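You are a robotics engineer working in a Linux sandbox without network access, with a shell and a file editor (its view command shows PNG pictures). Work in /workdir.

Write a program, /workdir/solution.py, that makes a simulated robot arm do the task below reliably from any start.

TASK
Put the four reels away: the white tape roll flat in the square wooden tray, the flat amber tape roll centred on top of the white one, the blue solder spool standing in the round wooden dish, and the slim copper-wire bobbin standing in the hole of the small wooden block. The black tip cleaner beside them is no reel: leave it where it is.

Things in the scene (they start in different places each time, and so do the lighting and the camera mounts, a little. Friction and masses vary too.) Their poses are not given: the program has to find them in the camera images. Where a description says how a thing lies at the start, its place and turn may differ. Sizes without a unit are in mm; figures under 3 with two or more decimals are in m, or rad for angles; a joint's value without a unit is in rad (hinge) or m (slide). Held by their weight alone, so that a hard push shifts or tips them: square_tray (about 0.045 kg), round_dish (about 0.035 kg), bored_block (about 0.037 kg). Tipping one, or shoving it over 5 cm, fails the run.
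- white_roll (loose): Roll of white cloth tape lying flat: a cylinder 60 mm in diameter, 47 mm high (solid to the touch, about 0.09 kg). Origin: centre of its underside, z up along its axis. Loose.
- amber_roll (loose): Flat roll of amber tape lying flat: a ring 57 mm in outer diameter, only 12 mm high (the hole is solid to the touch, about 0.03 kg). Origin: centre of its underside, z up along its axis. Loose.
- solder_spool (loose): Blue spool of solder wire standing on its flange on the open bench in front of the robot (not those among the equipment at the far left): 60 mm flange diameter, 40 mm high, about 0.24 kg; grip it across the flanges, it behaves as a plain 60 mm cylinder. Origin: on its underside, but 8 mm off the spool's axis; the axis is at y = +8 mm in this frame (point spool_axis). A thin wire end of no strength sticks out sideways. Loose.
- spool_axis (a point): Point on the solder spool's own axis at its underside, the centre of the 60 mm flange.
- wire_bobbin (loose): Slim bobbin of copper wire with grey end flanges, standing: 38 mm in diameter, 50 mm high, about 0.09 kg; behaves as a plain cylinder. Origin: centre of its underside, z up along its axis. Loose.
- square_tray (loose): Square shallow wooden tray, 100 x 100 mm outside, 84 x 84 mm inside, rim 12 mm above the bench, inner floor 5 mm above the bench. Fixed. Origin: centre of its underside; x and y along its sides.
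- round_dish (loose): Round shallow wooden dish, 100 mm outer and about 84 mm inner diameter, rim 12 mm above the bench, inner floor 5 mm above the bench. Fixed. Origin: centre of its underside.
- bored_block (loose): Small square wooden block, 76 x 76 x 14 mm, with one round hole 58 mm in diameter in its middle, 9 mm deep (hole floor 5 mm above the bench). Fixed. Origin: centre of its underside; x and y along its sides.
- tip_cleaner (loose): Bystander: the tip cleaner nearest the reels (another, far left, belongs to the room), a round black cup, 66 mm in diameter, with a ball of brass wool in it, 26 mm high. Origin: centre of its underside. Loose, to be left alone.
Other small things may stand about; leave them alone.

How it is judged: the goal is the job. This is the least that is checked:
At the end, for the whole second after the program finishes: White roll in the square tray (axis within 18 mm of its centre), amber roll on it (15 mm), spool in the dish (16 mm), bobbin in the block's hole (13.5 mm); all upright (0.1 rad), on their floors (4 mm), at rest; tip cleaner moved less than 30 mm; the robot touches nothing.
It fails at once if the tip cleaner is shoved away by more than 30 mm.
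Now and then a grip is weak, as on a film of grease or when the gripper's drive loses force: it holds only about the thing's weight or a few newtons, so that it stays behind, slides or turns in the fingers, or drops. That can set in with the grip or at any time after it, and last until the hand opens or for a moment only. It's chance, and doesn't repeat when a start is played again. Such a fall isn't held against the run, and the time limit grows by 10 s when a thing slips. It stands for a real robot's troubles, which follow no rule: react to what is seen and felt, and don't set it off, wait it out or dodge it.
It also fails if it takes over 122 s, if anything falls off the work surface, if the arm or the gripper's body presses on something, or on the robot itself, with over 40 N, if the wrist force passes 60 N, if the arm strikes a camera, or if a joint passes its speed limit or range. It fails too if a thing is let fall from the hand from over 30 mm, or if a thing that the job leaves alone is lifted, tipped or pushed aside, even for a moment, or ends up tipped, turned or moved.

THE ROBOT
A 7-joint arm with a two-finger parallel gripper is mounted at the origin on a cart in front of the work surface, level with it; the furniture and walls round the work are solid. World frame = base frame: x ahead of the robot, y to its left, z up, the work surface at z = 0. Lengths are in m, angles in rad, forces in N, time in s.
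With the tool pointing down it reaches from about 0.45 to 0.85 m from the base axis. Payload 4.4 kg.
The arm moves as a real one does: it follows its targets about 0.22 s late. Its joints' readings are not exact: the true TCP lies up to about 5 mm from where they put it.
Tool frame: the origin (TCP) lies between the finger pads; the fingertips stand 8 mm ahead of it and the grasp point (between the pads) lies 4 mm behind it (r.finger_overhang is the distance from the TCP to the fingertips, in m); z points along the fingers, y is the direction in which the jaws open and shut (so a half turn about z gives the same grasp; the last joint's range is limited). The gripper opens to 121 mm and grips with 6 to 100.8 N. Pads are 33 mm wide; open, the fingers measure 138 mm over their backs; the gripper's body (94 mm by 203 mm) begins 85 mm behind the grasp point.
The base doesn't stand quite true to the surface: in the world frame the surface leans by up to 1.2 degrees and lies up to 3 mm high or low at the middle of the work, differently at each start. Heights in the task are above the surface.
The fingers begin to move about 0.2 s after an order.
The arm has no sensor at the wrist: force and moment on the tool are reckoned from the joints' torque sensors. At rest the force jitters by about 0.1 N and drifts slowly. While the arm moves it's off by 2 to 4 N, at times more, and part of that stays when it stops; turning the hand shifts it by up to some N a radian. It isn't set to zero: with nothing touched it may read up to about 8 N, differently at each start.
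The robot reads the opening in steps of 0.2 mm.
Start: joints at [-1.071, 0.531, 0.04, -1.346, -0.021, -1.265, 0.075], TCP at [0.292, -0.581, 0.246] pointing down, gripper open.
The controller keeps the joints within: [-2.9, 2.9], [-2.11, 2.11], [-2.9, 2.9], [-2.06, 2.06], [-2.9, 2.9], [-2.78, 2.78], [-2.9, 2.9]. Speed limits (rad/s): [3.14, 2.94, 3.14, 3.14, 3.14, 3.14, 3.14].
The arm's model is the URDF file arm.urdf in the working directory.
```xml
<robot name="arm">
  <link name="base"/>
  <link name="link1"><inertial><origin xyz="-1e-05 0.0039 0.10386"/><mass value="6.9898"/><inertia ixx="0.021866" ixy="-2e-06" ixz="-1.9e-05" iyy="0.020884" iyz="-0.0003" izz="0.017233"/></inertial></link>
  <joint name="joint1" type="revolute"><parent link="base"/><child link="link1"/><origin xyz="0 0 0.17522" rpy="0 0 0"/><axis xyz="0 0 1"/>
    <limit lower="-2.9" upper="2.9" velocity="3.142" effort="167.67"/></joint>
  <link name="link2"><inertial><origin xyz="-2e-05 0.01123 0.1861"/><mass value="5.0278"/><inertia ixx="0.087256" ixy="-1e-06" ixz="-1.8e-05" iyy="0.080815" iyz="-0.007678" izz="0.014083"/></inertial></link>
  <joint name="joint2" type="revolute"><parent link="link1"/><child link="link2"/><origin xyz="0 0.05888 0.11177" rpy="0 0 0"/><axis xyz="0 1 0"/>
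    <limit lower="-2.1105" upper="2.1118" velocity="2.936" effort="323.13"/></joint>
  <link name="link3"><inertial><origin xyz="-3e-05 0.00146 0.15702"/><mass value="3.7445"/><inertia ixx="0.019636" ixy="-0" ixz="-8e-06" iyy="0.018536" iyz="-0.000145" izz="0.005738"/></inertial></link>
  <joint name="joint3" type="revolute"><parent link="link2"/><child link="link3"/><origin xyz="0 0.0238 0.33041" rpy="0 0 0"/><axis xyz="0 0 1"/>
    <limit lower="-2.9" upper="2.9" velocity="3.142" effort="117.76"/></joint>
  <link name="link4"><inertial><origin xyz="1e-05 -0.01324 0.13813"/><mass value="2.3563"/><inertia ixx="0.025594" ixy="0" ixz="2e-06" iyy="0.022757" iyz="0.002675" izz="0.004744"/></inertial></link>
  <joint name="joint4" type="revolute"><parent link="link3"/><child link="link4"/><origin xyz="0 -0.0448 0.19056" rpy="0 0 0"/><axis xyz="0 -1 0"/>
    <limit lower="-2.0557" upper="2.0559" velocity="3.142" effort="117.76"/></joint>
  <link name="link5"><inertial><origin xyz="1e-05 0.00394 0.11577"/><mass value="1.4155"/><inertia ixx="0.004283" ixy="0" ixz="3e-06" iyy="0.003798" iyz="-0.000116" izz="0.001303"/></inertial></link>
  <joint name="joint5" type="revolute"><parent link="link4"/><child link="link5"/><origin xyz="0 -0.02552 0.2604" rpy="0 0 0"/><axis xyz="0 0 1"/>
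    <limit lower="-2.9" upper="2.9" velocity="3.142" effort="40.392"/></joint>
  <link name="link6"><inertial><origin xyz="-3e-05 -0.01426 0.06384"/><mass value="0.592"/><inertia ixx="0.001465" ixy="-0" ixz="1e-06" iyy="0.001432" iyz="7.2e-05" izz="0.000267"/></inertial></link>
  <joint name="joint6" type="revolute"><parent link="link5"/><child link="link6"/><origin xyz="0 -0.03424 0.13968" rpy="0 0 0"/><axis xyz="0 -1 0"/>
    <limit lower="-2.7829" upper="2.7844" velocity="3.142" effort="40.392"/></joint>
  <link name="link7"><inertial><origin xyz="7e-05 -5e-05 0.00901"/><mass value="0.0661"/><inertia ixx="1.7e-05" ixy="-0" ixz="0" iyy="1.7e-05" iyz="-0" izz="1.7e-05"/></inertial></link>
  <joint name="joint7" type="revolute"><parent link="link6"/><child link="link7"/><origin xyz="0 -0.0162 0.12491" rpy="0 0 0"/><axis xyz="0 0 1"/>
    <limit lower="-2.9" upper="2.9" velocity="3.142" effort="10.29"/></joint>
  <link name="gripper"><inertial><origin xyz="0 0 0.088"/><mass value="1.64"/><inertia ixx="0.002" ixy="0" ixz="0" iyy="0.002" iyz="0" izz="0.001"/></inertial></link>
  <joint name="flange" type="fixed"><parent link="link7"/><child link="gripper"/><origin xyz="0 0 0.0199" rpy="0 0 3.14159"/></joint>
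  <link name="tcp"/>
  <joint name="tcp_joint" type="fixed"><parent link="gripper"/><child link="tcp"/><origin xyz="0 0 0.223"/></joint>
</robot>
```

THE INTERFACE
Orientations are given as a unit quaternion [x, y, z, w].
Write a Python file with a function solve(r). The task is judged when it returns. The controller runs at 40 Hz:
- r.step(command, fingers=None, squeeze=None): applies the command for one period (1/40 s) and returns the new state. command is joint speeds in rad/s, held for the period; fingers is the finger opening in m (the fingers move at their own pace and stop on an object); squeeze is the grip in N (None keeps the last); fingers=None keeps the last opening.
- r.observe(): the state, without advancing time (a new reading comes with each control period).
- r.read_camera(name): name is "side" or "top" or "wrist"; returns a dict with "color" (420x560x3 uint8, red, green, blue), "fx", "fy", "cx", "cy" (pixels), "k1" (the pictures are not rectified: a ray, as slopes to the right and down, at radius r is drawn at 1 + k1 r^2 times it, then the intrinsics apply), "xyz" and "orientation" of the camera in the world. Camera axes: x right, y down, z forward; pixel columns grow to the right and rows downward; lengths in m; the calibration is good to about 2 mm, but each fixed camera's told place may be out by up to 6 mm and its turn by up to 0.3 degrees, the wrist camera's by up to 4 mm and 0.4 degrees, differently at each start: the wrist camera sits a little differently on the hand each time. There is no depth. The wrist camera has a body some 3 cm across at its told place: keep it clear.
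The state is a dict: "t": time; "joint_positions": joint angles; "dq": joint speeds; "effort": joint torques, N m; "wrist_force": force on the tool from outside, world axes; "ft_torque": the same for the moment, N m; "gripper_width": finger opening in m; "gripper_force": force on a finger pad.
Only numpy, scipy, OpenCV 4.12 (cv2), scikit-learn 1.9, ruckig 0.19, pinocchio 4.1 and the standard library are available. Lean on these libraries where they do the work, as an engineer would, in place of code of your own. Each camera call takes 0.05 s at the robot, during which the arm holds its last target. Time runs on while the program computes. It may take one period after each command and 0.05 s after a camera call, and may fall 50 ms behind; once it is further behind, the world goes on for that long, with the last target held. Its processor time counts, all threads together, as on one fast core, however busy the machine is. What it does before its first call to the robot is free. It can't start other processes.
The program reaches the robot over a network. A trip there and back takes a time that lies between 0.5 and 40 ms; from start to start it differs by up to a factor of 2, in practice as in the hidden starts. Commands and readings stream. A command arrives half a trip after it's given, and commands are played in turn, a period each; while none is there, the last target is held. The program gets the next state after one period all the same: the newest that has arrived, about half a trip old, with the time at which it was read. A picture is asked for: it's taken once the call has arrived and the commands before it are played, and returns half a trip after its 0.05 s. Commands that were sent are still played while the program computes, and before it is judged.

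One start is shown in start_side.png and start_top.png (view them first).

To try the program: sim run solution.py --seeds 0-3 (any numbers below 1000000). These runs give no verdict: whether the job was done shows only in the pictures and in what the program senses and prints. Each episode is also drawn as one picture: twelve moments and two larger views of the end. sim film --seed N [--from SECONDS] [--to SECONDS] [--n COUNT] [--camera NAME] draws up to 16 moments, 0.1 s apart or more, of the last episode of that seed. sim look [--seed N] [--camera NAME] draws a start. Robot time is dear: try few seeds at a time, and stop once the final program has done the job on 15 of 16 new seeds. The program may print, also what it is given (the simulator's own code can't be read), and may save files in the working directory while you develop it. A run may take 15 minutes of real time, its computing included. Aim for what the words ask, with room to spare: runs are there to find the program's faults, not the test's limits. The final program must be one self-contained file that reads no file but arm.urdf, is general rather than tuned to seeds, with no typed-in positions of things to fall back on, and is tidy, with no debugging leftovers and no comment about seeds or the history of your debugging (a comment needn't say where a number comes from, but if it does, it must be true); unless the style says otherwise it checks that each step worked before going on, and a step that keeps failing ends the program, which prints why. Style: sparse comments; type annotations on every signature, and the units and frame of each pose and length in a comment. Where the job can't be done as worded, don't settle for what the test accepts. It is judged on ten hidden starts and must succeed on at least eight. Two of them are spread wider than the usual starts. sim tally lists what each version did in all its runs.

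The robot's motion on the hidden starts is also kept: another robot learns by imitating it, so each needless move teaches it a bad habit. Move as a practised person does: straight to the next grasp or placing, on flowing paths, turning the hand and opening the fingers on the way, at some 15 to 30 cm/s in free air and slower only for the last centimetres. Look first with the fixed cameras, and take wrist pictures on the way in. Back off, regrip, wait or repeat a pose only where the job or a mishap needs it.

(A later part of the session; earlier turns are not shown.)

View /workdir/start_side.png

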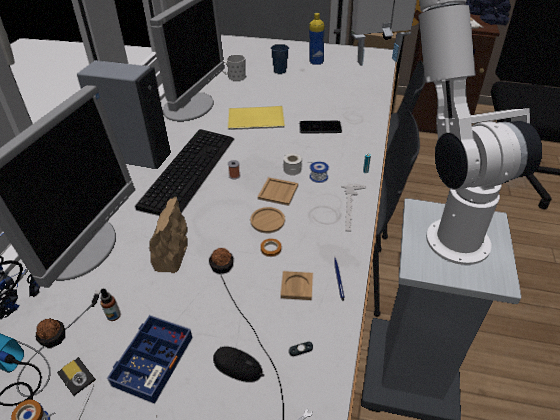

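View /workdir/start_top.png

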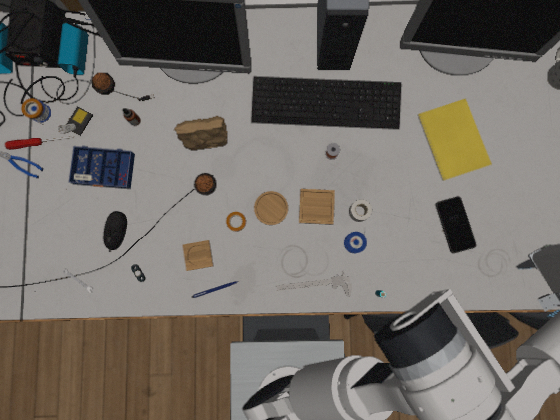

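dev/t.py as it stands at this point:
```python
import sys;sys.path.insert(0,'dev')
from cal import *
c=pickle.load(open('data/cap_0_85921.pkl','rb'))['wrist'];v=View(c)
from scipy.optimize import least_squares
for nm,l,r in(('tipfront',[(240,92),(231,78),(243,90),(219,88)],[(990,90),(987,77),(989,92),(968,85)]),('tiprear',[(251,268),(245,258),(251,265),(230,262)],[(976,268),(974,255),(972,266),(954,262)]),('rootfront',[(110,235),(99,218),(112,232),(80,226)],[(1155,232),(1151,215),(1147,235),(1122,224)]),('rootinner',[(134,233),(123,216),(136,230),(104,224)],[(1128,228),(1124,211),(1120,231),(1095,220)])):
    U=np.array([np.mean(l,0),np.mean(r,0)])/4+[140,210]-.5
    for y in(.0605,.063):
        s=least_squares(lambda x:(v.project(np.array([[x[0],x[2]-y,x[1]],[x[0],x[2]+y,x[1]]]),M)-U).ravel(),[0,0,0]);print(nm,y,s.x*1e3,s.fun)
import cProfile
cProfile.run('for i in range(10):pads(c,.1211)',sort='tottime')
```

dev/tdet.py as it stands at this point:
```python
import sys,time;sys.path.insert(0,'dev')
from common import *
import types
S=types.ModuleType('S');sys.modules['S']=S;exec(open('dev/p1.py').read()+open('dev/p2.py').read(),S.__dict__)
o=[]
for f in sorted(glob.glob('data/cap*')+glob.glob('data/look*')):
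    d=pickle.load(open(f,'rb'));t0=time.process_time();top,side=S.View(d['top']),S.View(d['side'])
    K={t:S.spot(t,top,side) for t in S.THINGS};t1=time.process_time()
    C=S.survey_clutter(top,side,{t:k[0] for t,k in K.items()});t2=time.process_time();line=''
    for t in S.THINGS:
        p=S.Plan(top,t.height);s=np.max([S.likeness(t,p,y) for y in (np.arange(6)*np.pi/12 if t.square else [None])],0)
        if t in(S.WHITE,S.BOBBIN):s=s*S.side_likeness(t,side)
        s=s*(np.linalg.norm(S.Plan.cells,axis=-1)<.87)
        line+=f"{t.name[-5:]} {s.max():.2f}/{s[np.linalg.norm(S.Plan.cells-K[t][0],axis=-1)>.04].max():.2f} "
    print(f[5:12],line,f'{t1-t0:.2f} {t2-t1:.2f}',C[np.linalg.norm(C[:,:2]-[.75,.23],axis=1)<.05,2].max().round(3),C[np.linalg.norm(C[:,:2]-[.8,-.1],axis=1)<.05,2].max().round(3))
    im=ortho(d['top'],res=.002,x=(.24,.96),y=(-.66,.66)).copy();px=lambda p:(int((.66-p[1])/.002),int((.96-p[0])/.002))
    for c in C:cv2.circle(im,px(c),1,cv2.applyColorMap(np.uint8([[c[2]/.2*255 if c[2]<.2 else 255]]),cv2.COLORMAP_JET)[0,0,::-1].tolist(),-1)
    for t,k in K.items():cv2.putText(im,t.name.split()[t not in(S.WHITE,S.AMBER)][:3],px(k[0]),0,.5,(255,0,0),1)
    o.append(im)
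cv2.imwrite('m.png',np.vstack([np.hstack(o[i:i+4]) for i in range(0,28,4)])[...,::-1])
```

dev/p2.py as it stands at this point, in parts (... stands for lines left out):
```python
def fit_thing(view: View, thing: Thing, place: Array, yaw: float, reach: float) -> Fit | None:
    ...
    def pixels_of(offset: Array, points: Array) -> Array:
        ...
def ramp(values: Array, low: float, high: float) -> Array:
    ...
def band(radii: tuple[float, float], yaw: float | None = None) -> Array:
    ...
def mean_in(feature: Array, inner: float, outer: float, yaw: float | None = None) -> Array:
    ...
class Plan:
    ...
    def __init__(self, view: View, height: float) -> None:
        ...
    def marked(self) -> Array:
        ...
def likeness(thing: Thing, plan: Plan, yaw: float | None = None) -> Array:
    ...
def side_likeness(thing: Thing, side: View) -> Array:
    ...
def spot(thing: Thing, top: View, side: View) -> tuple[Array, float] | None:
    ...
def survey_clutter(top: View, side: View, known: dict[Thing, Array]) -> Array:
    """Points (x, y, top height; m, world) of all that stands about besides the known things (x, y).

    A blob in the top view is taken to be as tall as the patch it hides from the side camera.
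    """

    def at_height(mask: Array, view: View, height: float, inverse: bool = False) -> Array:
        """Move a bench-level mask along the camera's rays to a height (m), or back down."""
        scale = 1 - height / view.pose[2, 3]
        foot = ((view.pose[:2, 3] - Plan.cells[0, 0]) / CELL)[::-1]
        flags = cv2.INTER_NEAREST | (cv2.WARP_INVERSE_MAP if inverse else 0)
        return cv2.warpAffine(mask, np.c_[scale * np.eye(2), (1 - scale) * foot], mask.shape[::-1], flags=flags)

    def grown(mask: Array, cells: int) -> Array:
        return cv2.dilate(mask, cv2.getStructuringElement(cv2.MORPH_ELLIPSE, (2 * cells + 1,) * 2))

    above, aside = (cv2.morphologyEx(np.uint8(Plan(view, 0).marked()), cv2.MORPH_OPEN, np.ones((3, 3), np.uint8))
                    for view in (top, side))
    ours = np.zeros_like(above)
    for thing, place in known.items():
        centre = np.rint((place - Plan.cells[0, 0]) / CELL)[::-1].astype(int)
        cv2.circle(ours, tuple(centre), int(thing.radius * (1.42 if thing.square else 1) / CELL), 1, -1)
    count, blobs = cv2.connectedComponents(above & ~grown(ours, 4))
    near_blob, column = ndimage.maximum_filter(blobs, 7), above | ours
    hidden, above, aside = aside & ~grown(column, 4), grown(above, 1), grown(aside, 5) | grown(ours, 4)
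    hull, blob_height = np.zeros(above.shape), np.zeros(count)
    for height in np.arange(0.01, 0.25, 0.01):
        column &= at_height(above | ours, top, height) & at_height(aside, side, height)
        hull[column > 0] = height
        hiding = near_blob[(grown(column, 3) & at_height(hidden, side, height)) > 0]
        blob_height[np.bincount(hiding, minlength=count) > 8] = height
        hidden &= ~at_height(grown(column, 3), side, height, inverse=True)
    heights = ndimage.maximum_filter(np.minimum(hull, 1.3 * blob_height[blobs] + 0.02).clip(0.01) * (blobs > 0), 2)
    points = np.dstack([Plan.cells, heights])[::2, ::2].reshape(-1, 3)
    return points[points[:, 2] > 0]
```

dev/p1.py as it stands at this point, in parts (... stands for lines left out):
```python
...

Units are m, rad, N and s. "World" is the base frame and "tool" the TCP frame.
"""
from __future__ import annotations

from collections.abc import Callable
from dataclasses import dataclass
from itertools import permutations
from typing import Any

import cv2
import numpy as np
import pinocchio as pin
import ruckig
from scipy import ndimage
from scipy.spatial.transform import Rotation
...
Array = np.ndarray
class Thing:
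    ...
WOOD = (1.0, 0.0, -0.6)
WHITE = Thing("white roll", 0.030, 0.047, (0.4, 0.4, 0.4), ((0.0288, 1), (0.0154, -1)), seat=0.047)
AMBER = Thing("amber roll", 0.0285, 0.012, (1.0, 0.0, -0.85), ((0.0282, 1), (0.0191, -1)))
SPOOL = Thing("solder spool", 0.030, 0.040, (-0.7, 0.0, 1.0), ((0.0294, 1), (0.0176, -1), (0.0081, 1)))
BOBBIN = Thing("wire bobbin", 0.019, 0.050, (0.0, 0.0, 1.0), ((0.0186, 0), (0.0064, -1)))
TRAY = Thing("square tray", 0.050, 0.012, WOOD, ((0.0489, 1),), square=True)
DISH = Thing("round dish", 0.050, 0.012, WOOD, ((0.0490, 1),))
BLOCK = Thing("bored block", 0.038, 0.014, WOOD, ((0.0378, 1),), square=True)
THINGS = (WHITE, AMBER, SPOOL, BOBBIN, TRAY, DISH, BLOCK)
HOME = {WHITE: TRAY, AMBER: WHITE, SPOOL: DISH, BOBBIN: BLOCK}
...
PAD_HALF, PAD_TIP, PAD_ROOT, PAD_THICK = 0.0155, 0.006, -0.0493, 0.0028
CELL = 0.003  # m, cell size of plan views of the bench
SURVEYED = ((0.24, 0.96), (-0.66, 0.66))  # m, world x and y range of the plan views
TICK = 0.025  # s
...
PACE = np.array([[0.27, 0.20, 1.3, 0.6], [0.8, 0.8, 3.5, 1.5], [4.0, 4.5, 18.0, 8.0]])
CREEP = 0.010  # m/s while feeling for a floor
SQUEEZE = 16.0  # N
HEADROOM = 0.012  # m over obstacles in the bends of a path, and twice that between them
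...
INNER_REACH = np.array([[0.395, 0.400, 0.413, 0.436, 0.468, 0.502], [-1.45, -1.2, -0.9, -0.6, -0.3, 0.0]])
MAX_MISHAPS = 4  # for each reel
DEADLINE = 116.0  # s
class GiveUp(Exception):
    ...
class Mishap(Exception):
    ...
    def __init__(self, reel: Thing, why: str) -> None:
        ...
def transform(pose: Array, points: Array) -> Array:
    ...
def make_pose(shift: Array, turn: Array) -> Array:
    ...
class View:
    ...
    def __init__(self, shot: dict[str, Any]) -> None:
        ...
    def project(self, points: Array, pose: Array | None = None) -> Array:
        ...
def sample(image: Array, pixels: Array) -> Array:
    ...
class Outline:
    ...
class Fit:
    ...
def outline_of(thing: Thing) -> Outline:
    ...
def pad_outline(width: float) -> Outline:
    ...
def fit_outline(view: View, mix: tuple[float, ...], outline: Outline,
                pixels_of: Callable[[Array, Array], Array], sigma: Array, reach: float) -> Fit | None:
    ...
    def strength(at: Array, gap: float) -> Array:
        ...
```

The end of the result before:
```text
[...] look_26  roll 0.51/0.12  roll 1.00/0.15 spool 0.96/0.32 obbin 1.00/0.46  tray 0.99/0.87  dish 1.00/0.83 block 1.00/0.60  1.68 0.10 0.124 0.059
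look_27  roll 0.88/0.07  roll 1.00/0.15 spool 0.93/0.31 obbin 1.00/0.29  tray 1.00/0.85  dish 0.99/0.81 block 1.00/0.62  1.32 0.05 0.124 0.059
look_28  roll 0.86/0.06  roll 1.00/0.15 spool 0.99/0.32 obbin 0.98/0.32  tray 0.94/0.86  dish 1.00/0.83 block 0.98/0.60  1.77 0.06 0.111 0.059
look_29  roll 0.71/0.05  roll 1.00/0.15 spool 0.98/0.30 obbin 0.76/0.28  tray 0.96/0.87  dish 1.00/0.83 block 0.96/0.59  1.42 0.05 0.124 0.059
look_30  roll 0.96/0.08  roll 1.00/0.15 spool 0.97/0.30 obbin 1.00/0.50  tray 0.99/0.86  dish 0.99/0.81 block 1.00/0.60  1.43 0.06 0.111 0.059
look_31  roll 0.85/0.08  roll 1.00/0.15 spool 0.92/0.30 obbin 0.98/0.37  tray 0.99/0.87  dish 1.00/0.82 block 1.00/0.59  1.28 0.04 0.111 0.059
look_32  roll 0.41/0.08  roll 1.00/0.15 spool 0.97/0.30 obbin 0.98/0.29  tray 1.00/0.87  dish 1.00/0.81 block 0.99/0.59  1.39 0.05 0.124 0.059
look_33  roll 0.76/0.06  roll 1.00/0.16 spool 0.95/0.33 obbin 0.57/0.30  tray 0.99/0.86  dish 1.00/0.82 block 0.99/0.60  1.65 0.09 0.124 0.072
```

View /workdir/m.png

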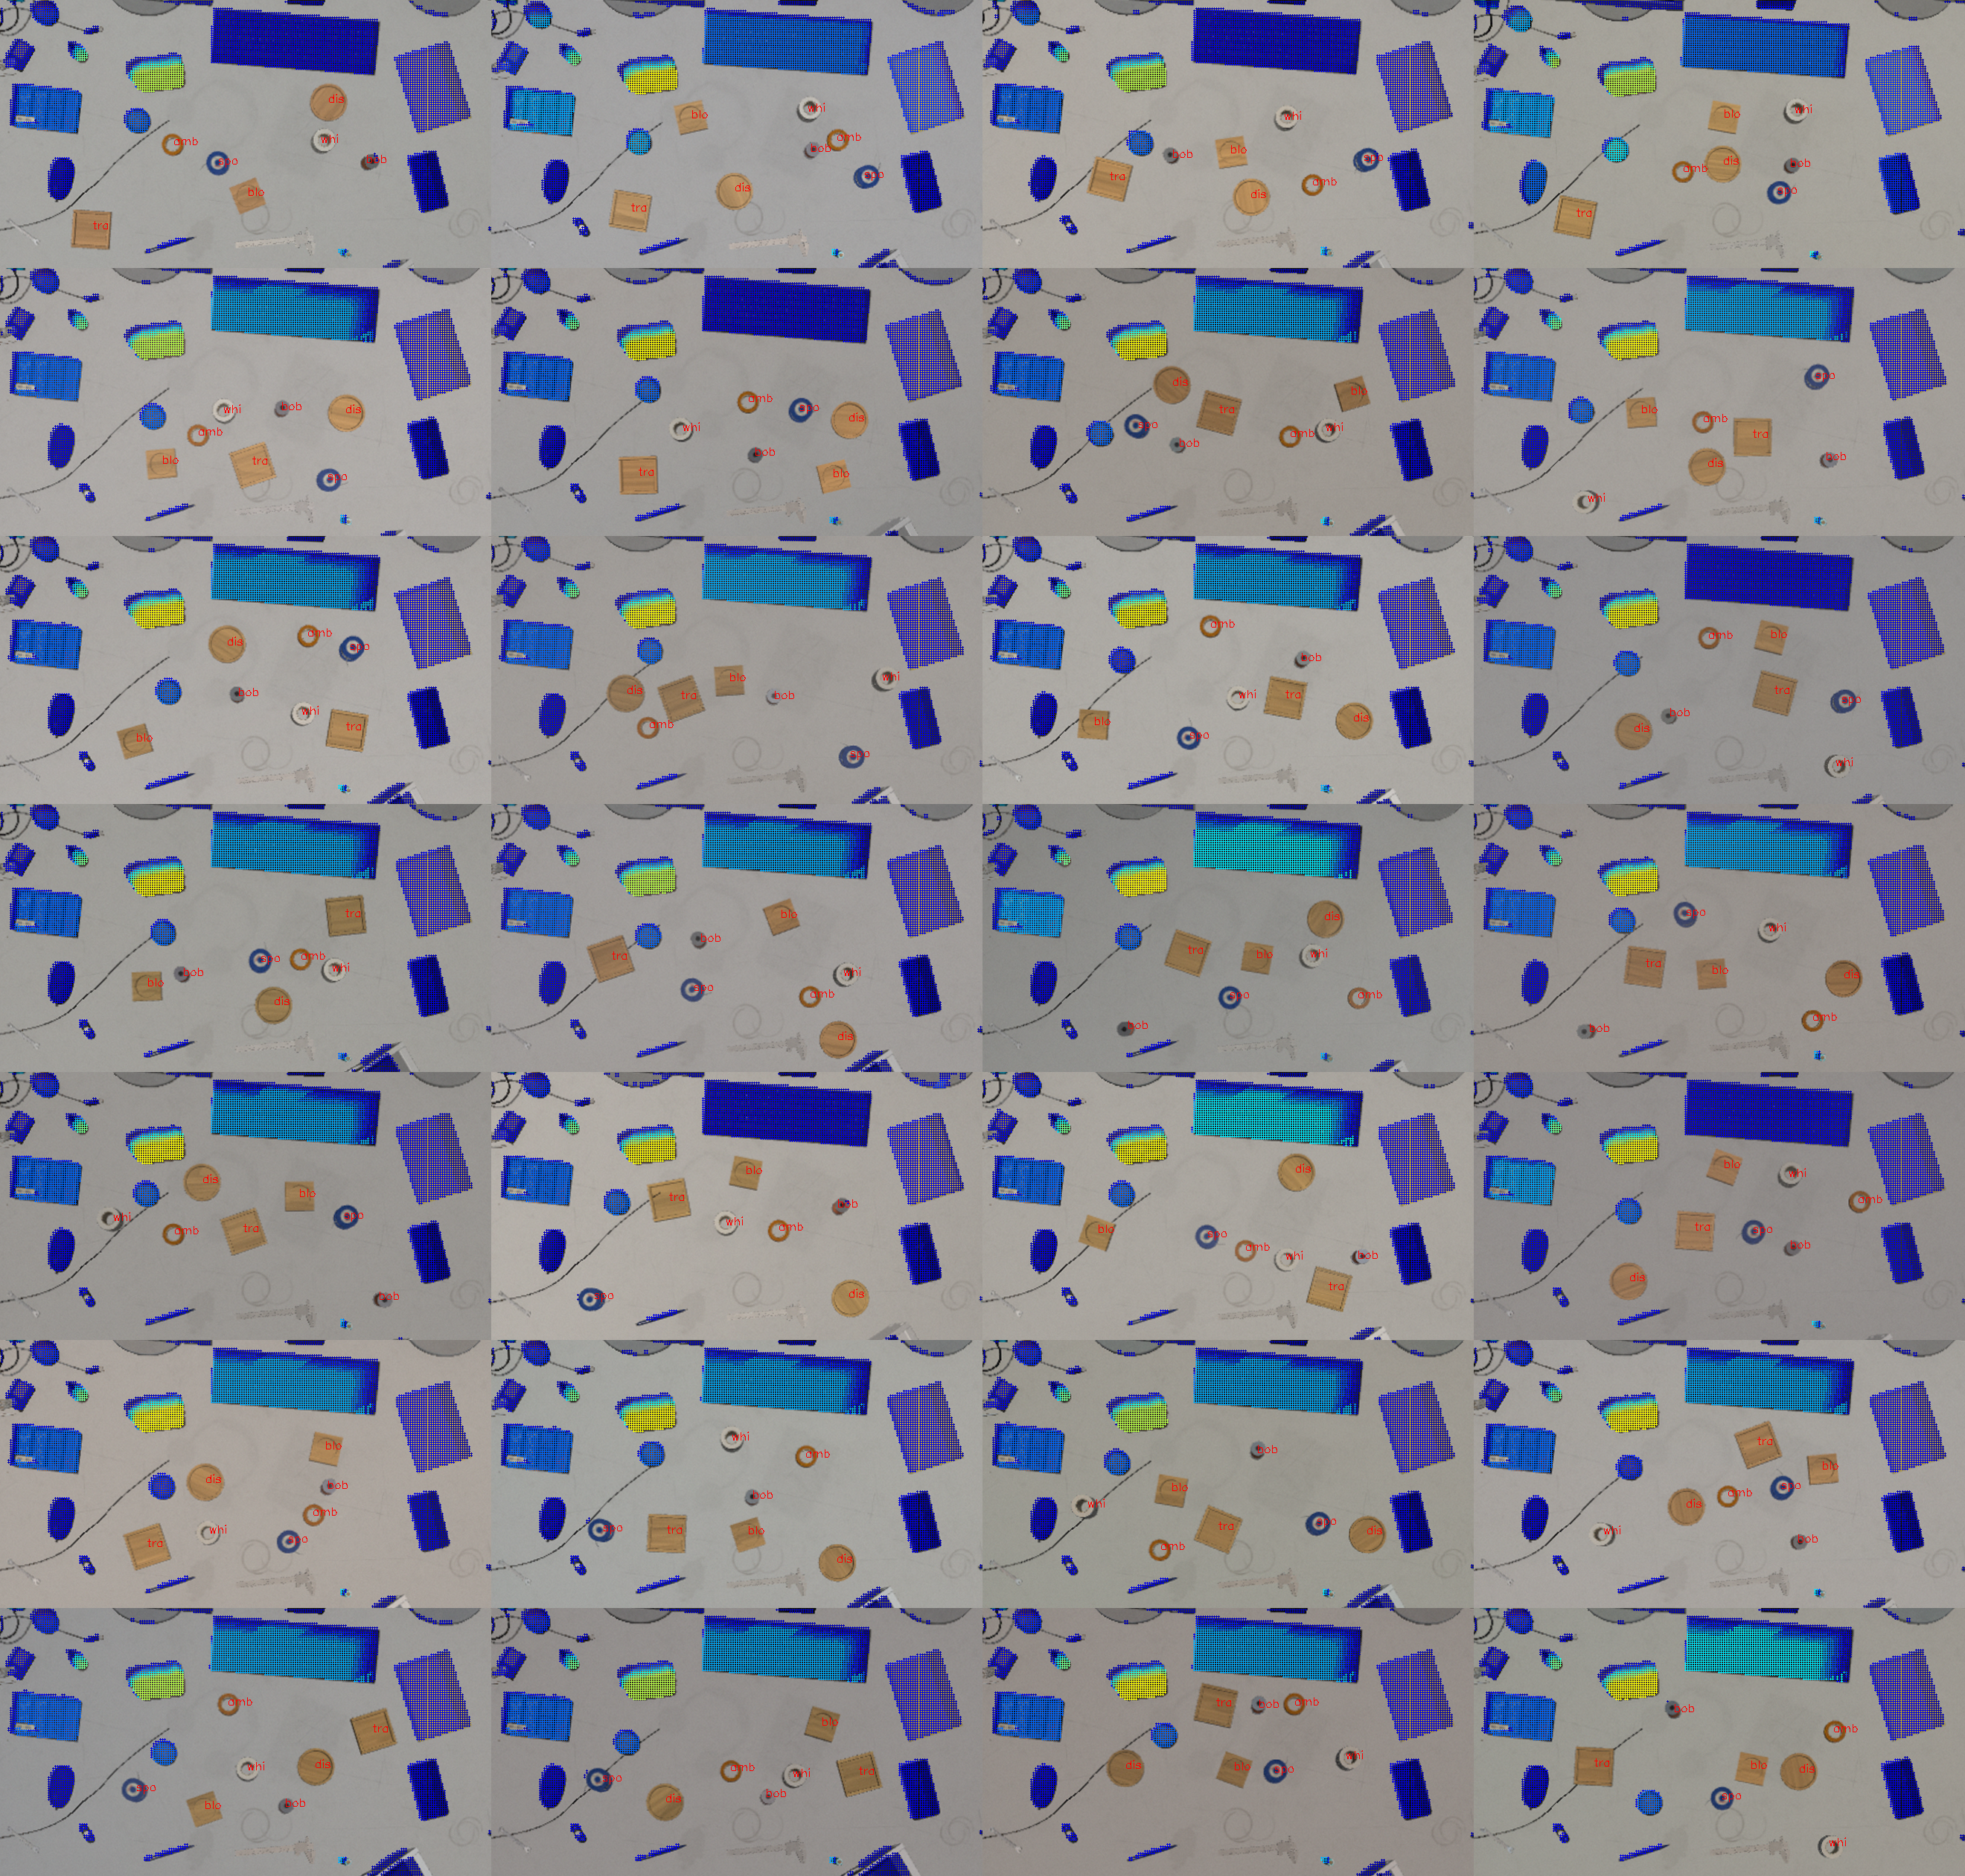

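```bash
cd /workdir; sed -i 's/1.3 \* blob_height\[blobs\] + 0.02/1.3 * blob_height[blobs] + 0.03/' dev/p2.py
cat > dev/p3.py <<'E'


class Scene:
    """A Kalman filter over the bench plane, the top camera's error and every thing's underside.

    State, in m in the world: the plane's height at the middle and its two slopes, the shift
    (x, y) that corrects the top camera, then x, y, z for each thing.
    """

    def __init__(self, top: View, side: View) -> None:
        places, self.yaw = {}, {}
        for thing in THINGS:
            found = spot(thing, top, side)
            if found is None:
                raise GiveUp(f"the fixed cameras do not show the {thing.name}")
            places[thing], self.yaw[thing] = found
        self.clutter = survey_clutter(top, side, places)
        self.middle = np.mean(list(places.values()), axis=0)
        self.mean = np.zeros(5 + 3 * len(THINGS))
        self.cov = np.diag(np.pad([0.004, 0.013, 0.013, 0.008, 0.008], (0, 3 * len(THINGS))) ** 2)
        for thing, place in places.items():
            link = np.zeros((3, len(self.mean)))
            link[:2, 3:5], link[2, :3] = np.eye(2), np.r_[1, place - self.middle]
            self._tie(thing, link, np.r_[place, 0], np.array([0.004, 0.004, 0.0007]))

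    @staticmethod
    def _rows(thing: Thing) -> slice:
        return slice(5 + 3 * THINGS.index(thing), 8 + 3 * THINGS.index(thing))

    def _tie(self, thing: Thing, link: Array, place: Array, sigma: Array) -> None:
        """Restart a thing at place (m, world), with errors of link @ the state's, plus sigma (m)."""
        rows, mapping = self._rows(thing), np.eye(len(self.mean))
        mapping[rows] = link
        self.mean[rows], self.cov = place, mapping @ self.cov @ mapping.T
        self.cov[rows, rows] += np.diag(sigma**2)

    def put(self, thing: Thing, place: Array, sigma: float, on: Thing | None = None) -> None:
        """Note that a thing now stands at place (x, y in m, world) on another, or on the bench."""
        link = np.zeros((3, len(self.mean)))
        if on:
            link[2, self._rows(on).stop - 1] = 1
        else:
            link[2, :3] = np.r_[1, place - self.middle]
        height = link[2] @ self.mean + (on.seat if on else 0.0)
        self._tie(thing, link, np.r_[place, height], np.array([sigma, sigma, 0.001]))

    def doubt(self, thing: Thing, sigma: Array) -> None:
        """Allow that a thing has moved by about sigma (x, y, z in m)."""
        self.cov[self._rows(thing), self._rows(thing)] += np.diag(sigma**2)

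    def at(self, thing: Thing) -> Array:
        """Centre of a thing's underside (m, world)."""
        return self.mean[self._rows(thing)].copy()

    def spread(self, thing: Thing) -> Array:
        """Standard deviations of that place (m)."""
        return np.sqrt(np.diag(self.cov)[self._rows(thing)])

    def bench_height(self, place: Array) -> float:
        """Height of the bench at (x, y), all in m in the world."""
        return float(self.mean[:3] @ np.r_[1, place - self.middle])

    def sight(self, view: View, thing: Thing, tcp: Array) -> bool:
        """Update a thing from a wrist picture taken with the TCP at tcp (m, world), if it shows."""
        rows, place = self._rows(thing), self.at(thing)
        fit = fit_thing(view, thing, place, self.yaw[thing], 0.005 + 2.5 * self.spread(thing).max())
        if fit is None or fit.support < 0.6:
            return False
        ray, offset = place - view.pose[:3, 3], fit.values[:3]
        noise = fit.cov[:3, :3] + 0.007**2 * np.outer(ray, ray)
        noise += (0.0005 + 0.01 * np.linalg.norm(place - tcp)) ** 2 * np.eye(3)
        precision = np.linalg.inv(self.cov[rows, rows] + noise)
        if offset @ precision @ offset > 20:
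            return False
        gain = self.cov[:, rows] @ precision
        self.mean += gain @ offset
        self.cov -= gain @ self.cov[rows]
        self.yaw[thing] += fit.values[3] * (fit.cov[3, 3] < 0.02**2)
        return True

    def obstacles(self, without: Thing | None, clutter: bool = True) -> Array:
        """Points (x, y, top height; m, world) of everything but one thing."""
        groups = []
        if clutter:
            places = self.clutter[:, :2] + self.mean[3:5]
            groups.append(np.c_[places, self.clutter[:, 2] + self.mean[0] + (places - self.middle) @ self.mean[1:3]])
        for thing in THINGS:
            if thing is not without:
                rim = outline_of(thing).points
                rim[:, :2] *= thing.radius / thing.edges[0][0]
                groups.append(transform(make_pose(self.at(thing), [0, 0, self.yaw[thing]]), rim))
        return np.concatenate(groups)


def hand_boxes(width: float, overhang: float) -> Array:
    """The hand as boxes: middle x, y, half sizes x, y and lowest z, in m in the tool frame."""
    finger = width / 2 + 0.0045
    return np.array([(0, finger, 0.0165, 0.0045, overhang), (0, -finger, 0.0165, 0.0045, overhang),
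                     (0, 0, 0.047, 0.1015, -0.089), (0.08, -0.007, 0.02, 0.02, -0.18)])


def gaps(points: Array, place: Array, yaw: float, boxes: Array) -> Array:
    """Level distance (m) from each box to each point, with the TCP over place (x, y in m, world)."""
    turned = ((points[:, 0] - place[0]) + 1j * (points[:, 1] - place[1])) * np.exp(-1j * yaw)
    outside = abs(np.stack([turned.real, -turned.imag], -1) - boxes[:, None, :2]) - boxes[:, None, 2:4]
    return np.linalg.norm(outside.clip(0), axis=-1)


def lowest_tcp(points: Array, place: Array, yaw: float, boxes: Array, margin: float) -> float:
    """TCP height (m, world) at which the boxes just clear the points within margin (m) of them."""
    points = points[(abs(points[:, :2] - place[:2]) < 0.115 + margin).all(1)]
    return float(np.max(points[:, 2] + boxes[:, 4:], where=gaps(points, place, yaw, boxes) < margin, initial=0.0))


def stroke(change: Array, bulge: Array | None = None, least: float = 0.0) -> Array:
    """Steps, one per tick, of a smooth rest-to-rest change of hand pose that takes at least least s.

    The path bows out by bulge (x, y in m, world) at its middle.
    """
    bulge = np.zeros(2) if bulge is None else bulge
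    size = np.r_[np.hypot(np.linalg.norm(change[:2]), 2.5 * np.linalg.norm(bulge)), abs(change[2:])]
    goal, profile = ruckig.InputParameter(1), ruckig.Trajectory(1)
    goal.target_position = [1.0]
    goal.max_velocity, goal.max_acceleration, goal.max_jerk = (PACE / size.clip(1e-3)).min(1)[:, None].tolist()
    ruckig.Ruckig(1).calculate(goal, profile)
    ticks = int(np.ceil(max(profile.duration, least) / TICK))
    done = np.array([profile.at_time(t)[0] for t in np.linspace(0, profile.duration, ticks + 1)])
    return np.diff(done * change + 4 * done * (1 - done) * np.r_[bulge, 0, 0, 0], axis=0)


def rise(height: float, least: float = 0.0) -> Array:
    """A stroke straight up by height (m)."""
    return stroke(np.array([0, 0, height, 0, 0]), least=least)


class Arm:
    """Streams the sum of overlapping strokes to the robot, the tool pointing down.

    A hand pose is the TCP's x, y, z (m, world), its yaw about the vertical and joint 3 (rad).
    """

    def __init__(self, robot: Any) -> None:
        self.model = pin.buildModelFromUrdf("arm.urdf")
        self.data, self.frame = self.model.createData(), self.model.getFrameId("tcp")
        self.robot, self.state = robot, robot.observe()
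        self.joints = np.array(self.state["joint_positions"])
        tool = self.tool()
        self.pose = np.r_[tool[:3, 3], np.arctan2(tool[1, 0], tool[0, 0]), self.joints[2]]
        self.steps = np.zeros((0, 5))
        self.fingers = self.state["gripper_width"]

    def tool(self) -> Array:
        """The measured tool pose (4x4, world)."""
        pin.framesForwardKinematics(self.model, self.data, np.array(self.state["joint_positions"]))
        return self.data.oMf[self.frame].homogeneous

    def solve(self, pose: Array, rounds: int) -> Array:
        """Joint angles (rad) for a hand pose, by Newton steps from the present target."""
        joints, turn = self.joints.copy(), pin.rpy.rpyToMatrix(np.pi, 0, pose[3])
        for _ in range(rounds):
            jacobian = pin.computeFrameJacobian(self.model, self.data, joints, self.frame, pin.LOCAL_WORLD_ALIGNED)
            now = pin.updateFramePlacement(self.model, self.data, self.frame)
            error = np.r_[pose[:3] - now.translation, pin.log3(turn @ now.rotation.T), pose[4] - joints[2]]
            step = np.linalg.solve(np.vstack([jacobian, np.eye(7)[2]]), error)
            joints += step / max(1.0, abs(step).max() / 0.3)
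        return joints

    def goal(self) -> Array:
        """The hand pose at which the queued strokes end."""
        return self.pose + self.steps.sum(0)

    def push(self, steps: Array, delay: int = 0) -> None:
        """Add a stroke that begins delay ticks from now."""
        self.steps = np.pad(self.steps, ((0, max(0, delay + len(steps) - len(self.steps))), (0, 0)))
        self.steps[delay:delay + len(steps)] += steps

    def brake(self) -> None:
        """Replace what is queued by a short run-out."""
        self.steps = np.linspace(1, 0, 8)[:, None] * self.steps[:1].sum(0)

    def tick(self, stride: int = 1) -> None:
        """Play stride queued steps in one control period."""
        self.pose, self.steps = self.pose + self.steps[:stride].sum(0), self.steps[stride:]
        joints = self.solve(self.pose, 2)
        if (joints > self.model.upperPositionLimit - 0.005).any() or (joints < self.model.lowerPositionLimit + 0.005).any():
            raise GiveUp("the path leaves the arm's reach")
        speeds = (joints - self.joints) / TICK
        speeds /= max(1.0, abs(speeds).max() / 2.5)
        self.joints += speeds * TICK
        self.state = self.robot.step(speeds, self.fingers, SQUEEZE)
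        if self.state["t"] > DEADLINE:
            raise GiveUp("time is up")


class WristCamera:
    """Takes wrist pictures, with the mount corrected by where the finger pads appear."""

    def __init__(self, arm: Arm) -> None:
        self.arm = arm
        view = View(arm.robot.read_camera("wrist"))
        told = np.linalg.inv(arm.tool()) @ view.pose
        view.clear[300:] = 0

        def pixels_of(error: Array, points: Array) -> Array:
            return view.project(points, told @ make_pose(error[:3], error[3:]))

        sigma = np.repeat([0.003, 0.004], 3)
        fit = fit_outline(view, (-1.0, 0.0, 1.0), pad_outline(arm.state["gripper_width"]), pixels_of, sigma, 0.009)
        if fit is None or fit.support < 0.7:
            raise GiveUp("the wrist camera does not show the finger pads")
        self.error = make_pose(fit.values[:3], fit.values[3:])
        self.mount = told @ self.error  # 4x4, tool frame

    def hide(self, view: View, points: Array) -> None:
        """Mask what lies behind the hull of points (m, tool frame)."""
        cv2.fillConvexPoly(view.clear, cv2.convexHull(np.int32(view.project(points, self.mount).round())), 0)

    def take(self) -> tuple[View, Array]:
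        """A picture with the hand masked, and the tool's pose (4x4, world) at that moment."""
        before = self.arm.state["gripper_width"]
        view = View(self.arm.robot.read_camera("wrist"))
        view.pose = view.pose @ self.error
        narrow, wide = sorted((before, self.arm.robot.observe()["gripper_width"]))
        finger = np.array(list(product((-0.018, 0.018), (narrow / 2 - 0.001, wide / 2 + 0.011), (0.009, -0.08))))
        self.hide(view, finger)
        self.hide(view, finger * [1, -1, 1])
        view.clear[290:] = 0
        return view, view.pose @ np.linalg.inv(self.mount)


class Job:
    """Picks and places the reels, checking each step and mending what goes wrong."""

    def __init__(self, robot: Any) -> None:
        self.arm, self.overhang = Arm(robot), robot.finger_overhang
        self.camera = WristCamera(self.arm)
        self.scene = Scene(View(robot.read_camera("top")), View(robot.read_camera("side")))
        self.todo = set(HOME)
        self.unchecked: Thing | None = None  # let go at its home, but not yet seen there
        self.held: Thing | None = None
        self.hang = np.zeros(3)  # centre of the held reel's underside, in m in the tool frame
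        self.tilt = 0.0  # rad, the held reel's turn about the tool's y axis

    def run(self, ticks: int) -> None:
        """Play queued motion, watching the grip."""
        for _ in range(ticks):
            self.arm.tick()
            if self.held and self.arm.state["gripper_width"] < 2 * self.held.radius - 0.006:
                raise Mishap(self.held, "slipped out of the fingers")

    def look(self, target: Thing | None = None) -> bool:
        """Take a wrist picture in passing and learn from it. True if it showed the target."""
        # The arm's target stands still for a picture, so it runs ahead before and catches up after.
        self.arm.tick(2)
        view, tool = self.camera.take()
        if self.held:
            self.check_held(view)
        if self.unchecked:
            self.check_placed(view)
        wanted = {thing for reel in self.todo for thing in (reel, HOME[reel])} - {self.held, target}
        seen = bool(target) and self.scene.sight(view, target, tool[:3, 3])
        near = sorted(wanted, key=lambda thing: np.linalg.norm(self.scene.at(thing) - tool[:3, 3]))
        for thing in near[:3]:
            self.scene.sight(view, thing, tool[:3, 3])
        self.arm.tick(2)
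        return seen

    def check_held(self, view: View) -> None:
        """Measure how the reel sits in the fingers, then mask it."""
        reel = self.held
        upright = make_pose(np.zeros(3), [np.pi, 0, 0])

        def seat(offset: Array) -> Array:
            return make_pose(self.hang + offset[:3], [0, self.tilt + offset[3], 0]) @ upright

        def pixels_of(offset: Array, points: Array) -> Array:
            return view.project(transform(seat(offset), points), self.camera.mount)

        fit = fit_outline(view, reel.mix, outline_of(reel), pixels_of, np.array([0.01, 0.001, 0.01, 0.1]), 0.004)
        if fit and fit.support > 0.6:
            self.hang, self.tilt = self.hang + fit.values[:3], self.tilt + fit.values[3]
        top = outline_of(reel).points * [1.1, 1.1, 1]
        self.camera.hide(view, transform(seat(np.zeros(4)), np.r_[top, top * [1, 1, 0]]))

    def check_placed(self, view: View) -> None:
        """Make sure that the reel last let go stands centred at its home."""
        reel, self.unchecked = self.unchecked, None
        if not self.stands_home(view, reel):
            raise Mishap(reel, "not seen standing at its home")

    def stands_home(self, view: View, reel: Thing) -> bool:
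        home = HOME[reel]
        seat = self.scene.at(home) + [0, 0, home.seat]
        fit = fit_thing(view, reel, seat, 0.0, 0.008)
        if fit is None or fit.support < 0.65 or np.linalg.norm(fit.values[:2]) > 0.008 or abs(fit.values[2]) > 0.006:
            return False
        self.scene.put(reel, seat[:2] + fit.values[:2], 0.001, home)
        return True

    def boxes(self, width: float) -> Array:
        """The hand at an opening (m) and the held reel, as in hand_boxes."""
        boxes = hand_boxes(width, self.overhang)
        if self.held:
            boxes = np.vstack([boxes, np.r_[self.hang[:2], self.held.radius, self.held.radius, self.hang[2]]])
        return boxes

    def choose_hand(self, place: Array, reel: Thing) -> tuple[Array, float]:
        """The hand pose with the TCP at place (m, world) and the opening (m) that suit a reel there."""
        start, points = self.arm.goal(), self.scene.obstacles(reel)
        points = points[np.linalg.norm(points[:, :2] - place[:2], axis=1) < 0.16]
        radii = [np.linalg.norm(self.scene.at(thing)[:2]) for thing in THINGS]
        swivel = min(start[4], np.interp(min(radii), *INNER_REACH))
        last_joint = self.arm.solve(np.r_[place, start[3], swivel], 16)[6]
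        options = []
        for turn, play in product(np.linspace(-np.pi / 2, np.pi / 2, 25), (0.012, 0.007)):
            if abs(last_joint - turn) < 2.4:
                boxes = hand_boxes(2 * (reel.radius + play), self.overhang)
                in_way = points[:, 2] > place[2] - boxes[:, 4:] - 0.004
                gap = np.min(gaps(points, place, start[3] + turn, boxes), axis=1, where=in_way, initial=1.0)
                crowding = np.sum(((np.array([0.02, 0.02, 0.035, 0.035]) - gap).clip(0) / 0.008) ** 2)
                cost = crowding + 0.4 * turn**2 + 0.15 * (last_joint - turn) ** 2 - 400 * play
                options.append((cost, turn, play))
        _, turn, play = min(options)
        return np.r_[place, start[3] + turn, swivel], 2 * (reel.radius + play)

    def set_off(self, end: Array, width: float) -> tuple[int, int]:
        """Queue the lift and the crossing towards a hand pose, for an opening (m) on the way.

        Returns the ticks after which the crossing begins and the descent may begin.
        """
        start = self.arm.goal()
        change = (end - start) * [1, 1, 0, 1, 1]
        share = np.linspace(0.1, 0.9, 9)
        inner = min(np.interp(end[4], *INNER_REACH[::-1]), np.linalg.norm(start[:2]), np.linalg.norm(end[:2]))
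        short = inner - np.linalg.norm(start[:2] + share[:, None] * change[:2], axis=1)
        middle = start[:2] + change[:2] / 2
        across = stroke(change, 1.1 * (short / (4 * share * (1 - share))).max().clip(0) * middle / np.linalg.norm(middle))
        path = start + np.cumsum(across, axis=0)

        points = self.scene.obstacles(self.held)
        boxes = np.vstack([self.boxes(width), self.boxes(self.arm.fingers)[:2], (0, 0, 0.0165, width / 2, self.overhang)])
        floor = np.array([lowest_tcp(points, pose, pose[3], boxes, 0.015) for pose in path[::2]])
        floor = np.repeat(ndimage.maximum_filter1d(floor, 3), 2)[:len(path)]
        floor = np.maximum(floor, np.linspace(start[2], end[2], len(path)).clip(None, end[2] + 0.02)) + HEADROOM
        cruise = floor.max() + HEADROOM
        sweep = np.array([1, 1, 0, 0.05, 0])  # m at the fingertips per m or rad of hand pose
        left, to_go = (np.linalg.norm((path - pose) * sweep, axis=1) > 0.004 for pose in (start, end))

        def head_start(height: float, floors: Array, moved: Array) -> int:
            """Ticks by which a climb from height (m) must lead the crossing to stay over the floors."""
            climb = height + np.cumsum(rise(max(cruise - height, 0))[:, 2])
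            return int(np.max(np.searchsorted(climb, floors) - np.arange(len(floors)), where=moved, initial=0))

        lead = head_start(start[2], floor, left) if cruise > start[2] else 0
        lift = rise(cruise - start[2], TICK * len(across) * (cruise < start[2]))
        self.arm.push(lift)
        self.arm.push(across, lead)
        descent = len(rise(cruise - end[2]))
        arrival = lead + len(across) + head_start(end[2], floor[::-1], to_go[::-1]) - descent
        return lead, max(arrival, len(lift) - 4 if cruise > start[2] else 0, lead + len(across) - 18)

    def travel(self, target: Thing, aim: Callable[[], Array], end: Array, width: float) -> None:
        """Go up, over and down to a hand pose, steering to aim() (TCP in m, world) as target is seen."""

        def steer(axes: tuple[int, int, int], least: float) -> float:
            change = (aim() - self.arm.goal()[:3]) * axes
            self.arm.push(stroke(np.r_[change, 0, 0], least=least))
            return float(np.linalg.norm(change))

        lead, arrival = self.set_off(end, width)
        self.run(lead)
        if not self.held:
            self.arm.fingers = width
        early = min(10, max(0, arrival - lead - 8))
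        self.run(early)
        self.look(target)
        steer((1, 1, 0), 0.5)
        self.run(arrival - lead - early - 6)
        seen = self.look(target)
        if not seen and self.scene.spread(target).max() > 0.003:
            self.run(len(self.arm.steps) + 8)
            if not self.look(target):
                raise Mishap(self.held or target, f"the {target.name} is not where it was")
        if steer((1, 1, 0), 0.3) > 0.005:
            self.run(8)
        descent = rise(aim()[2] - self.arm.goal()[2])
        self.arm.push(descent)
        self.run(len(descent) // 2 - 4)
        if not (self.look(target) or seen or self.held):
            raise Mishap(target, "not seen between the fingers")
        steer((1, 1, 1), 0.25)

    def feel_down(self, ticks: int, threshold: float) -> bool:
        """Play queued motion; on meeting a force over threshold (N), ease off and return True."""
        forces = [self.arm.state["wrist_force"][2]]
        for _ in range(ticks):
            self.run(1)
            forces.append(self.arm.state["wrist_force"][2])
            if forces[-1] - np.median(forces[-24:]) > threshold:
                self.arm.steps = self.arm.steps[:0]
                self.arm.pose[2] = self.arm.tool()[2, 3]
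                return True
        return False

    def grip_height(self, reel: Thing) -> float:
        """TCP height (m) above a reel's underside: low on it, but with the tips above any rim."""
        return self.overhang + (0.003 if reel is AMBER else 0.017)

    def pick(self, reel: Thing) -> None:
        def aim() -> Array:
            return self.scene.at(reel) + [0, 0, height]

        height = self.grip_height(reel)
        end, width = self.choose_hand(aim(), reel)
        rims = lowest_tcp(self.scene.obstacles(reel, clutter=False), end, end[3], self.boxes(width), 0.002)
        height = np.clip(rims + 0.002 - self.scene.at(reel)[2], height, self.overhang + reel.height - 0.004)
        self.travel(reel, aim, end, width)
        self.feel_down(len(self.arm.steps) + 2, 9.0)
        self.arm.fingers = 2 * reel.radius - 0.015
        self.feel_down(12, 9.0)
        for _ in range(30):
            self.run(1)
            if self.arm.state["gripper_force"] > 0.7 * SQUEEZE:
                break
        self.run(2)
        if abs(self.arm.state["gripper_width"] - 2 * reel.radius) > 0.005:
            raise Mishap(reel, "the fingers did not close on it")
        self.held, self.tilt = reel, 0.0
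        self.hang = transform(np.linalg.inv(self.arm.tool()), self.scene.at(reel)) * [1, 0, 1]

    def place(self, reel: Thing) -> None:
        home = HOME[reel]

        def aim() -> Array:
            """The TCP's place with the reel just short of its seat."""
            hang = pin.rpy.rpyToMatrix(np.pi, 0, yaw) @ self.hang
            short = 0.002 + 1.5 * self.scene.spread(home)[2] + reel.radius * abs(np.sin(self.tilt))
            return self.scene.at(home) + [0, 0, home.seat + short] - hang

        yaw = self.arm.goal()[3]
        end, width = self.choose_hand(aim(), reel)
        yaw = end[3]
        self.travel(home, aim, end, width)
        search = np.tile([0, 0, -CREEP * TICK, 0, 0], (int(0.012 / CREEP / TICK), 1))
        self.arm.push(search, max(0, len(self.arm.steps) - 3))
        self.feel_down(len(self.arm.steps) + 8, 4.5)
        self.held, self.arm.fingers = None, width
        self.scene.put(reel, transform(self.arm.tool(), self.hang)[:2], 0.002, home)
        self.todo.remove(reel)
        self.unchecked = reel
        for _ in range(40):
            self.run(1)
            if self.arm.state["gripper_width"] > 2 * reel.radius + 0.002:
                return
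        raise GiveUp("the fingers do not open")

    def withdraw(self) -> None:
        """Lift clear of the last reel and check it."""
        self.arm.push(rise(0.08))
        self.run(len(self.arm.steps) - 4)
        self.look()
        self.run(len(self.arm.steps) + 8)

    def recover(self, reel: Thing) -> None:
        raise GiveUp("no recovery")

    def next_reel(self) -> Thing:
        """The first reel of the shortest round that has the amber roll after the white."""

        def length(order: tuple[Thing, ...]) -> float:
            stops = [self.arm.goal()[:2]]
            for reel in order:
                home = TRAY if reel is AMBER else HOME[reel]
                stops += [self.scene.at(reel)[:2], self.scene.at(home)[:2]]
            return float(np.linalg.norm(np.diff(stops, axis=0), axis=1).sum())

        orders = permutations(reel for reel in HOME if reel in self.todo)
        return min((o for o in orders if AMBER not in o or WHITE not in o[o.index(AMBER):]), key=length)[0]

    def work(self) -> None:
        mishaps = dict.fromkeys(HOME, 0)
        while self.todo or self.unchecked:
            try:
                if self.todo:
                    reel = self.next_reel()
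                    self.pick(reel)
                    self.place(reel)
                else:
                    self.withdraw()
            except Mishap as mishap:
                print(f"{self.arm.state['t']:.1f} s: {mishap}")
                mishaps[mishap.reel] += 1
                if mishaps[mishap.reel] > MAX_MISHAPS:
                    raise GiveUp(f"the {mishap.reel.name} keeps failing") from mishap
                self.recover(mishap.reel)


def solve(r: Any) -> None:
    try:
        Job(r).work()
        print("All four reels are put away.")
    except GiveUp as reason:
        print(f"Stopped: {reason}.")
E
sed -i 's/import permutations/import permutations, product/' dev/p1.py
cat > dev/wrap.py <<'E'


import pickle, time
_solve = solve
class Rec:
    def __init__(s, r): s.r=r; s.finger_overhang=r.finger_overhang; s.log=[]; s.pics=[]; s.ev=[]
    def observe(s): return s.r.observe()
    def step(s,c,f=None,q=None):
        f=HOOK(s,f)
        o=s.r.step(c,f,q); s.log.append(dict(o,cmd=np.array(c),f=f,pc=J[0].arm.pose.copy(),held=J[0].held.name if J[0].held else None)); return o
    def read_camera(s,n):
        c=s.r.read_camera(n); s.pics.append(dict(c,name=n,state=s.r.observe(),i=len(s.log))); return c
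J=[];R=[]
def HOOK(s,f): return f
def P(*a): R[0].ev.append(f"{R[0].r.observe()['t']:.2f} p{len(R[0].pics)-1} "+' '.join(str(np.round(x*1e3,1)) if isinstance(x,np.ndarray) else str(x) for x in a))
_i=Job.__init__
def _init(self,r): J.append(self); _i(self,r); P('mount',self.camera.error[:3,3]); [P(t.name,self.scene.at(t)) for t in THINGS]
Job.__init__=_init
_f=fit_outline
LAST=[None]
def fit_outline(*a):
    LAST[0]=_f(*a); return LAST[0]
def lf(): f=LAST[0]; return (f.values,round(f.support,2)) if f else ('nofit',)
_s=Scene.sight
def _sight(self,v,t,tcp):
    ok=_s(self,v,t,tcp)
    if LAST[0]: P('  sight',t.name,ok,*lf(),self.at(t),self.spread(t))
    return ok
Scene.sight=_sight
def trace(name,after):
    g=getattr(Job,name)
    def w(self,*a):
        o=g(self,*a); P(name,*after(self,a,o)); return o
    setattr(Job,name,w)
trace('check_held',lambda s,a,o:(*lf(),s.hang,round(s.tilt,3)))
trace('stands_home',lambda s,a,o:(a[1].name,o,*lf()))
trace('choose_hand',lambda s,a,o:(a[1].name,o[0],o[1]))
trace('feel_down',lambda s,a,o:(o,s.arm.tool()[:3,3]))
trace('pick',lambda s,a,o:(a[0].name,s.hang,s.arm.state['gripper_width'],round(s.arm.state['gripper_force'],1)))
trace('place',lambda s,a,o:(a[0].name,'underside-seat',transform(s.arm.tool(),s.hang)-s.scene.at(HOME[a[0]])-[0,0,HOME[a[0]].seat]))
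def solve(r):
    rec=Rec(r);R.append(rec)
    try: _solve(rec)
    finally:
        key=int(rec.pics[1]['xyz'][0]*1e6)%100000
        try:
            j=J[0];top=View(r.read_camera('top'));rec.pics.append(dict(r.read_camera('side'),name='side'))
        except Exception as e: print(e)
        print('key',key)
        open(f'data/run_{key}.txt','w').write('\n'.join(rec.ev))
        pickle.dump((rec.log,rec.pics),open(f'data/run_{key}.pkl','wb'))
E
cat dev/p1.py dev/p2.py dev/p3.py > solution.py; cat solution.py dev/wrap.py > dev/logged.py
cat > dev/dry.py <<'E'
# kinematic dry run with a dummy robot: catches coding errors without robot time
import sys,types,pickle,glob,numpy as np
S=types.ModuleType('S');sys.modules['S']=S;exec(open('solution.py').read(),S.__dict__)
c0=pickle.load(open('data/cap_0_85921.pkl','rb'))
class R:
    finger_overhang=.008
    def __init__(s,d):s.d=d;s.s=dict(c0['state']);s.Q=[];s.P=[]
    def observe(s):return s.s
    def read_camera(s,n):return c0[n] if n=='wrist' else s.d[n]
    def step(s,c,f,q):
        j=s.job;w=f if not(s.reel and f<2*s.reel.radius) else 2*s.reel.radius
        s.s=dict(s.s,t=s.s['t']+.025,joint_positions=s.s['joint_positions']+c*.025,gripper_width=w,gripper_force=16.*(w>f));s.Q.append(s.s['joint_positions'])
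        p=j.arm.pose;pts=j.scene.obstacles(j.held or s.reel);b=j.boxes(w)[:4]
        pts=pts[np.linalg.norm(pts[:,:2]-p[:2],axis=1)<.16]
        g=np.hypot(S.gaps(pts,p,p[3],b),(p[2]-b[:,4:]-pts[:,2]).clip(0)).min(1,initial=1)
        s.P.append(np.r_[p,g]);return s.s
S.Scene.sight=lambda *a:True;S.Job.stands_home=lambda *a:True
pk=S.Job.pick
def pick(j,reel):j.arm.robot.reel=reel;pk(j,reel)
S.Job.pick=pick
for f in sorted(glob.glob('data/cap*')+glob.glob('data/look*'))[:int(sys.argv[1])]:
    r=R(pickle.load(open(f,'rb')));r.job=S.Job(r);r.job.scene.cov*=.01
    try:r.job.work()
    except S.GiveUp as e:print(e)
    Q=np.array(r.Q);P=np.array(r.P)
    print(f[5:12],round(r.s['t'],1),'maxq',abs(Q).max(0).round(2),'dq',(abs(np.diff(Q,axis=0)).max()*40).round(2),'gaps',(P[:,5:].min(0)*1e3).round(),'zmax',P[100:,2].max().round(3),'sw',P[-1,4].round(2))
E
OPENBLAS_NUM_THREADS=1 python3 dev/dry.py 28
```

```text
cap_0_8 24.6 maxq [1.34 1.05 0.61 2.   0.67 1.26 0.96] dq 1.42 gaps [ 0.  0. 44. 85.] zmax 0.135 sw -0.61
cap_1_1 26.8 maxq [1.07 0.96 0.5  2.   0.54 1.26 0.68] dq 1.39 gaps [ 0.  0. 39. 67.] zmax 0.135 sw -0.5
cap_2_4 24.2 maxq [1.07 0.97 0.64 2.   0.7  1.26 0.8 ] dq 1.47 gaps [  0.   0.  55. 145.] zmax 0.135 sw -0.64
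cap_3_1 24.2 maxq [1.07 0.89 0.3  1.99 0.33 1.26 1.01] dq 1.38 gaps [  0.   0.  54. 148.] zmax 0.135 sw -0.3
look_10 21.6 maxq [1.07 0.95 0.65 2.   0.71 1.26 0.66] dq 1.66 gaps [  0.   0.  44. 149.] zmax 0.135 sw -0.65
look_11 23.8 maxq [1.07 0.84 0.39 2.   0.41 1.26 0.67] dq 1.13 gaps [  0.   0.  55. 152.] zmax 0.135 sw -0.39
look_12 22.7 maxq [1.07 0.85 0.04 1.99 0.04 1.26 0.79] dq 1.19 gaps [ 0.  0. 35. 67.] zmax 0.101 sw -0.04
look_13 24.2 maxq [1.35 1.08 0.71 2.   0.79 1.26 0.92] dq 1.48 gaps [  0.   0.  43. 100.] zmax 0.135 sw -0.71
look_14 22.7 maxq [1.07 0.86 0.04 1.99 0.02 1.26 0.62] dq 1.52 gaps [ 0.  0. 31. 97.] zmax 0.101 sw -0.0
look_15 24.7 maxq [1.07 0.88 0.24 1.99 0.26 1.26 1.16] dq 1.32 gaps [  0.   0.  54. 140.] zmax 0.135 sw -0.24
look_16 25.2 maxq [1.13 1.09 0.68 2.   0.73 1.26 0.97] dq 1.29 gaps [  0.   0.  31. 123.] zmax 0.113 sw -0.68
look_17 22.9 maxq [1.07 0.93 0.35 1.99 0.36 1.26 0.91] dq 1.46 gaps [  0.   0.  45. 143.] zmax 0.135 sw -0.35
look_18 20.9 maxq [1.07 1.09 0.72 2.   0.79 1.26 0.66] dq 1.61 gaps [  0.   0.  41. 135.] zmax 0.101 sw -0.72
look_19 25.2 maxq [1.07 1.05 0.76 2.   0.83 1.26 0.98] dq 1.52 gaps [  0.   0.  43. 134.] zmax 0.105 sw -0.76
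look_20 24.7 maxq [1.14 1.01 0.58 2.   0.62 1.26 0.73] dq 1.39 gaps [  0.   0.  39. 120.] zmax 0.135 sw -0.58
look_21 24.9 maxq [1.17 0.91 0.44 2.   0.51 1.26 0.98] dq 1.64 gaps [ 0.  0. 35. 78.] zmax 0.135 sw -0.44
look_22 23.3 maxq [1.07 0.8  0.04 1.99 0.03 1.26 0.52] dq 1.27 gaps [ 0.  0. 35. 67.] zmax 0.135 sw -0.03
look_23 25.0 maxq [1.13 0.9  0.34 2.   0.36 1.26 0.78] dq 1.38 gaps [ 0.  0. 34. 67.] zmax 0.135 sw -0.34
look_24 24.1 maxq [1.07 0.95 0.36 2.   0.4  1.26 1.13] dq 1.37 gaps [  0.   0.  28. 119.] zmax 0.135 sw -0.36
look_25 24.9 maxq [1.07 0.95 0.31 2.   0.33 1.26 0.62] dq 1.26 gaps [  0.   0.  52. 152.] zmax 0.113 sw -0.31
look_26 23.4 maxq [1.1  1.04 0.65 2.   0.7  1.26 0.71] dq 1.32 gaps [  0.   0.  41. 133.] zmax 0.135 sw -0.65
look_27 25.5 maxq [1.09 0.99 0.57 2.   0.63 1.26 0.95] dq 1.56 gaps [  0.   0.  44. 125.] zmax 0.135 sw -0.57
look_28 22.4 maxq [1.07 0.96 0.6  2.   0.69 1.26 0.75] dq 1.48 gaps [  0.   0.  47. 141.] zmax 0.135 sw -0.6
look_29 22.5 maxq [1.07 0.89 0.31 1.99 0.33 1.26 0.78] dq 1.55 gaps [  0.   0.  52. 132.] zmax 0.135 sw -0.31
look_30 25.2 maxq [1.07 1.05 0.62 2.   0.68 1.26 0.98] dq 1.6 gaps [  0.   0.  31. 125.] zmax 0.135 sw -0.62
look_31 24.0 maxq [1.07 0.91 0.38 2.   0.41 1.26 0.88] dq 1.48 gaps [  0.   0.  49. 136.] zmax 0.135 sw -0.38
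look_32 23.0 maxq [1.07 0.88 0.04 1.93 0.02 1.26 0.63] dq 2.5 gaps [  0.   0.  31. 122.] zmax 0.104 sw 0.0
look_33 25.3 maxq [1.07 1.04 0.61 2.   0.66 1.26 0.97] dq 2.5 gaps [ 0.  0. 21. 71.] zmax 0.135 sw -0.61
```

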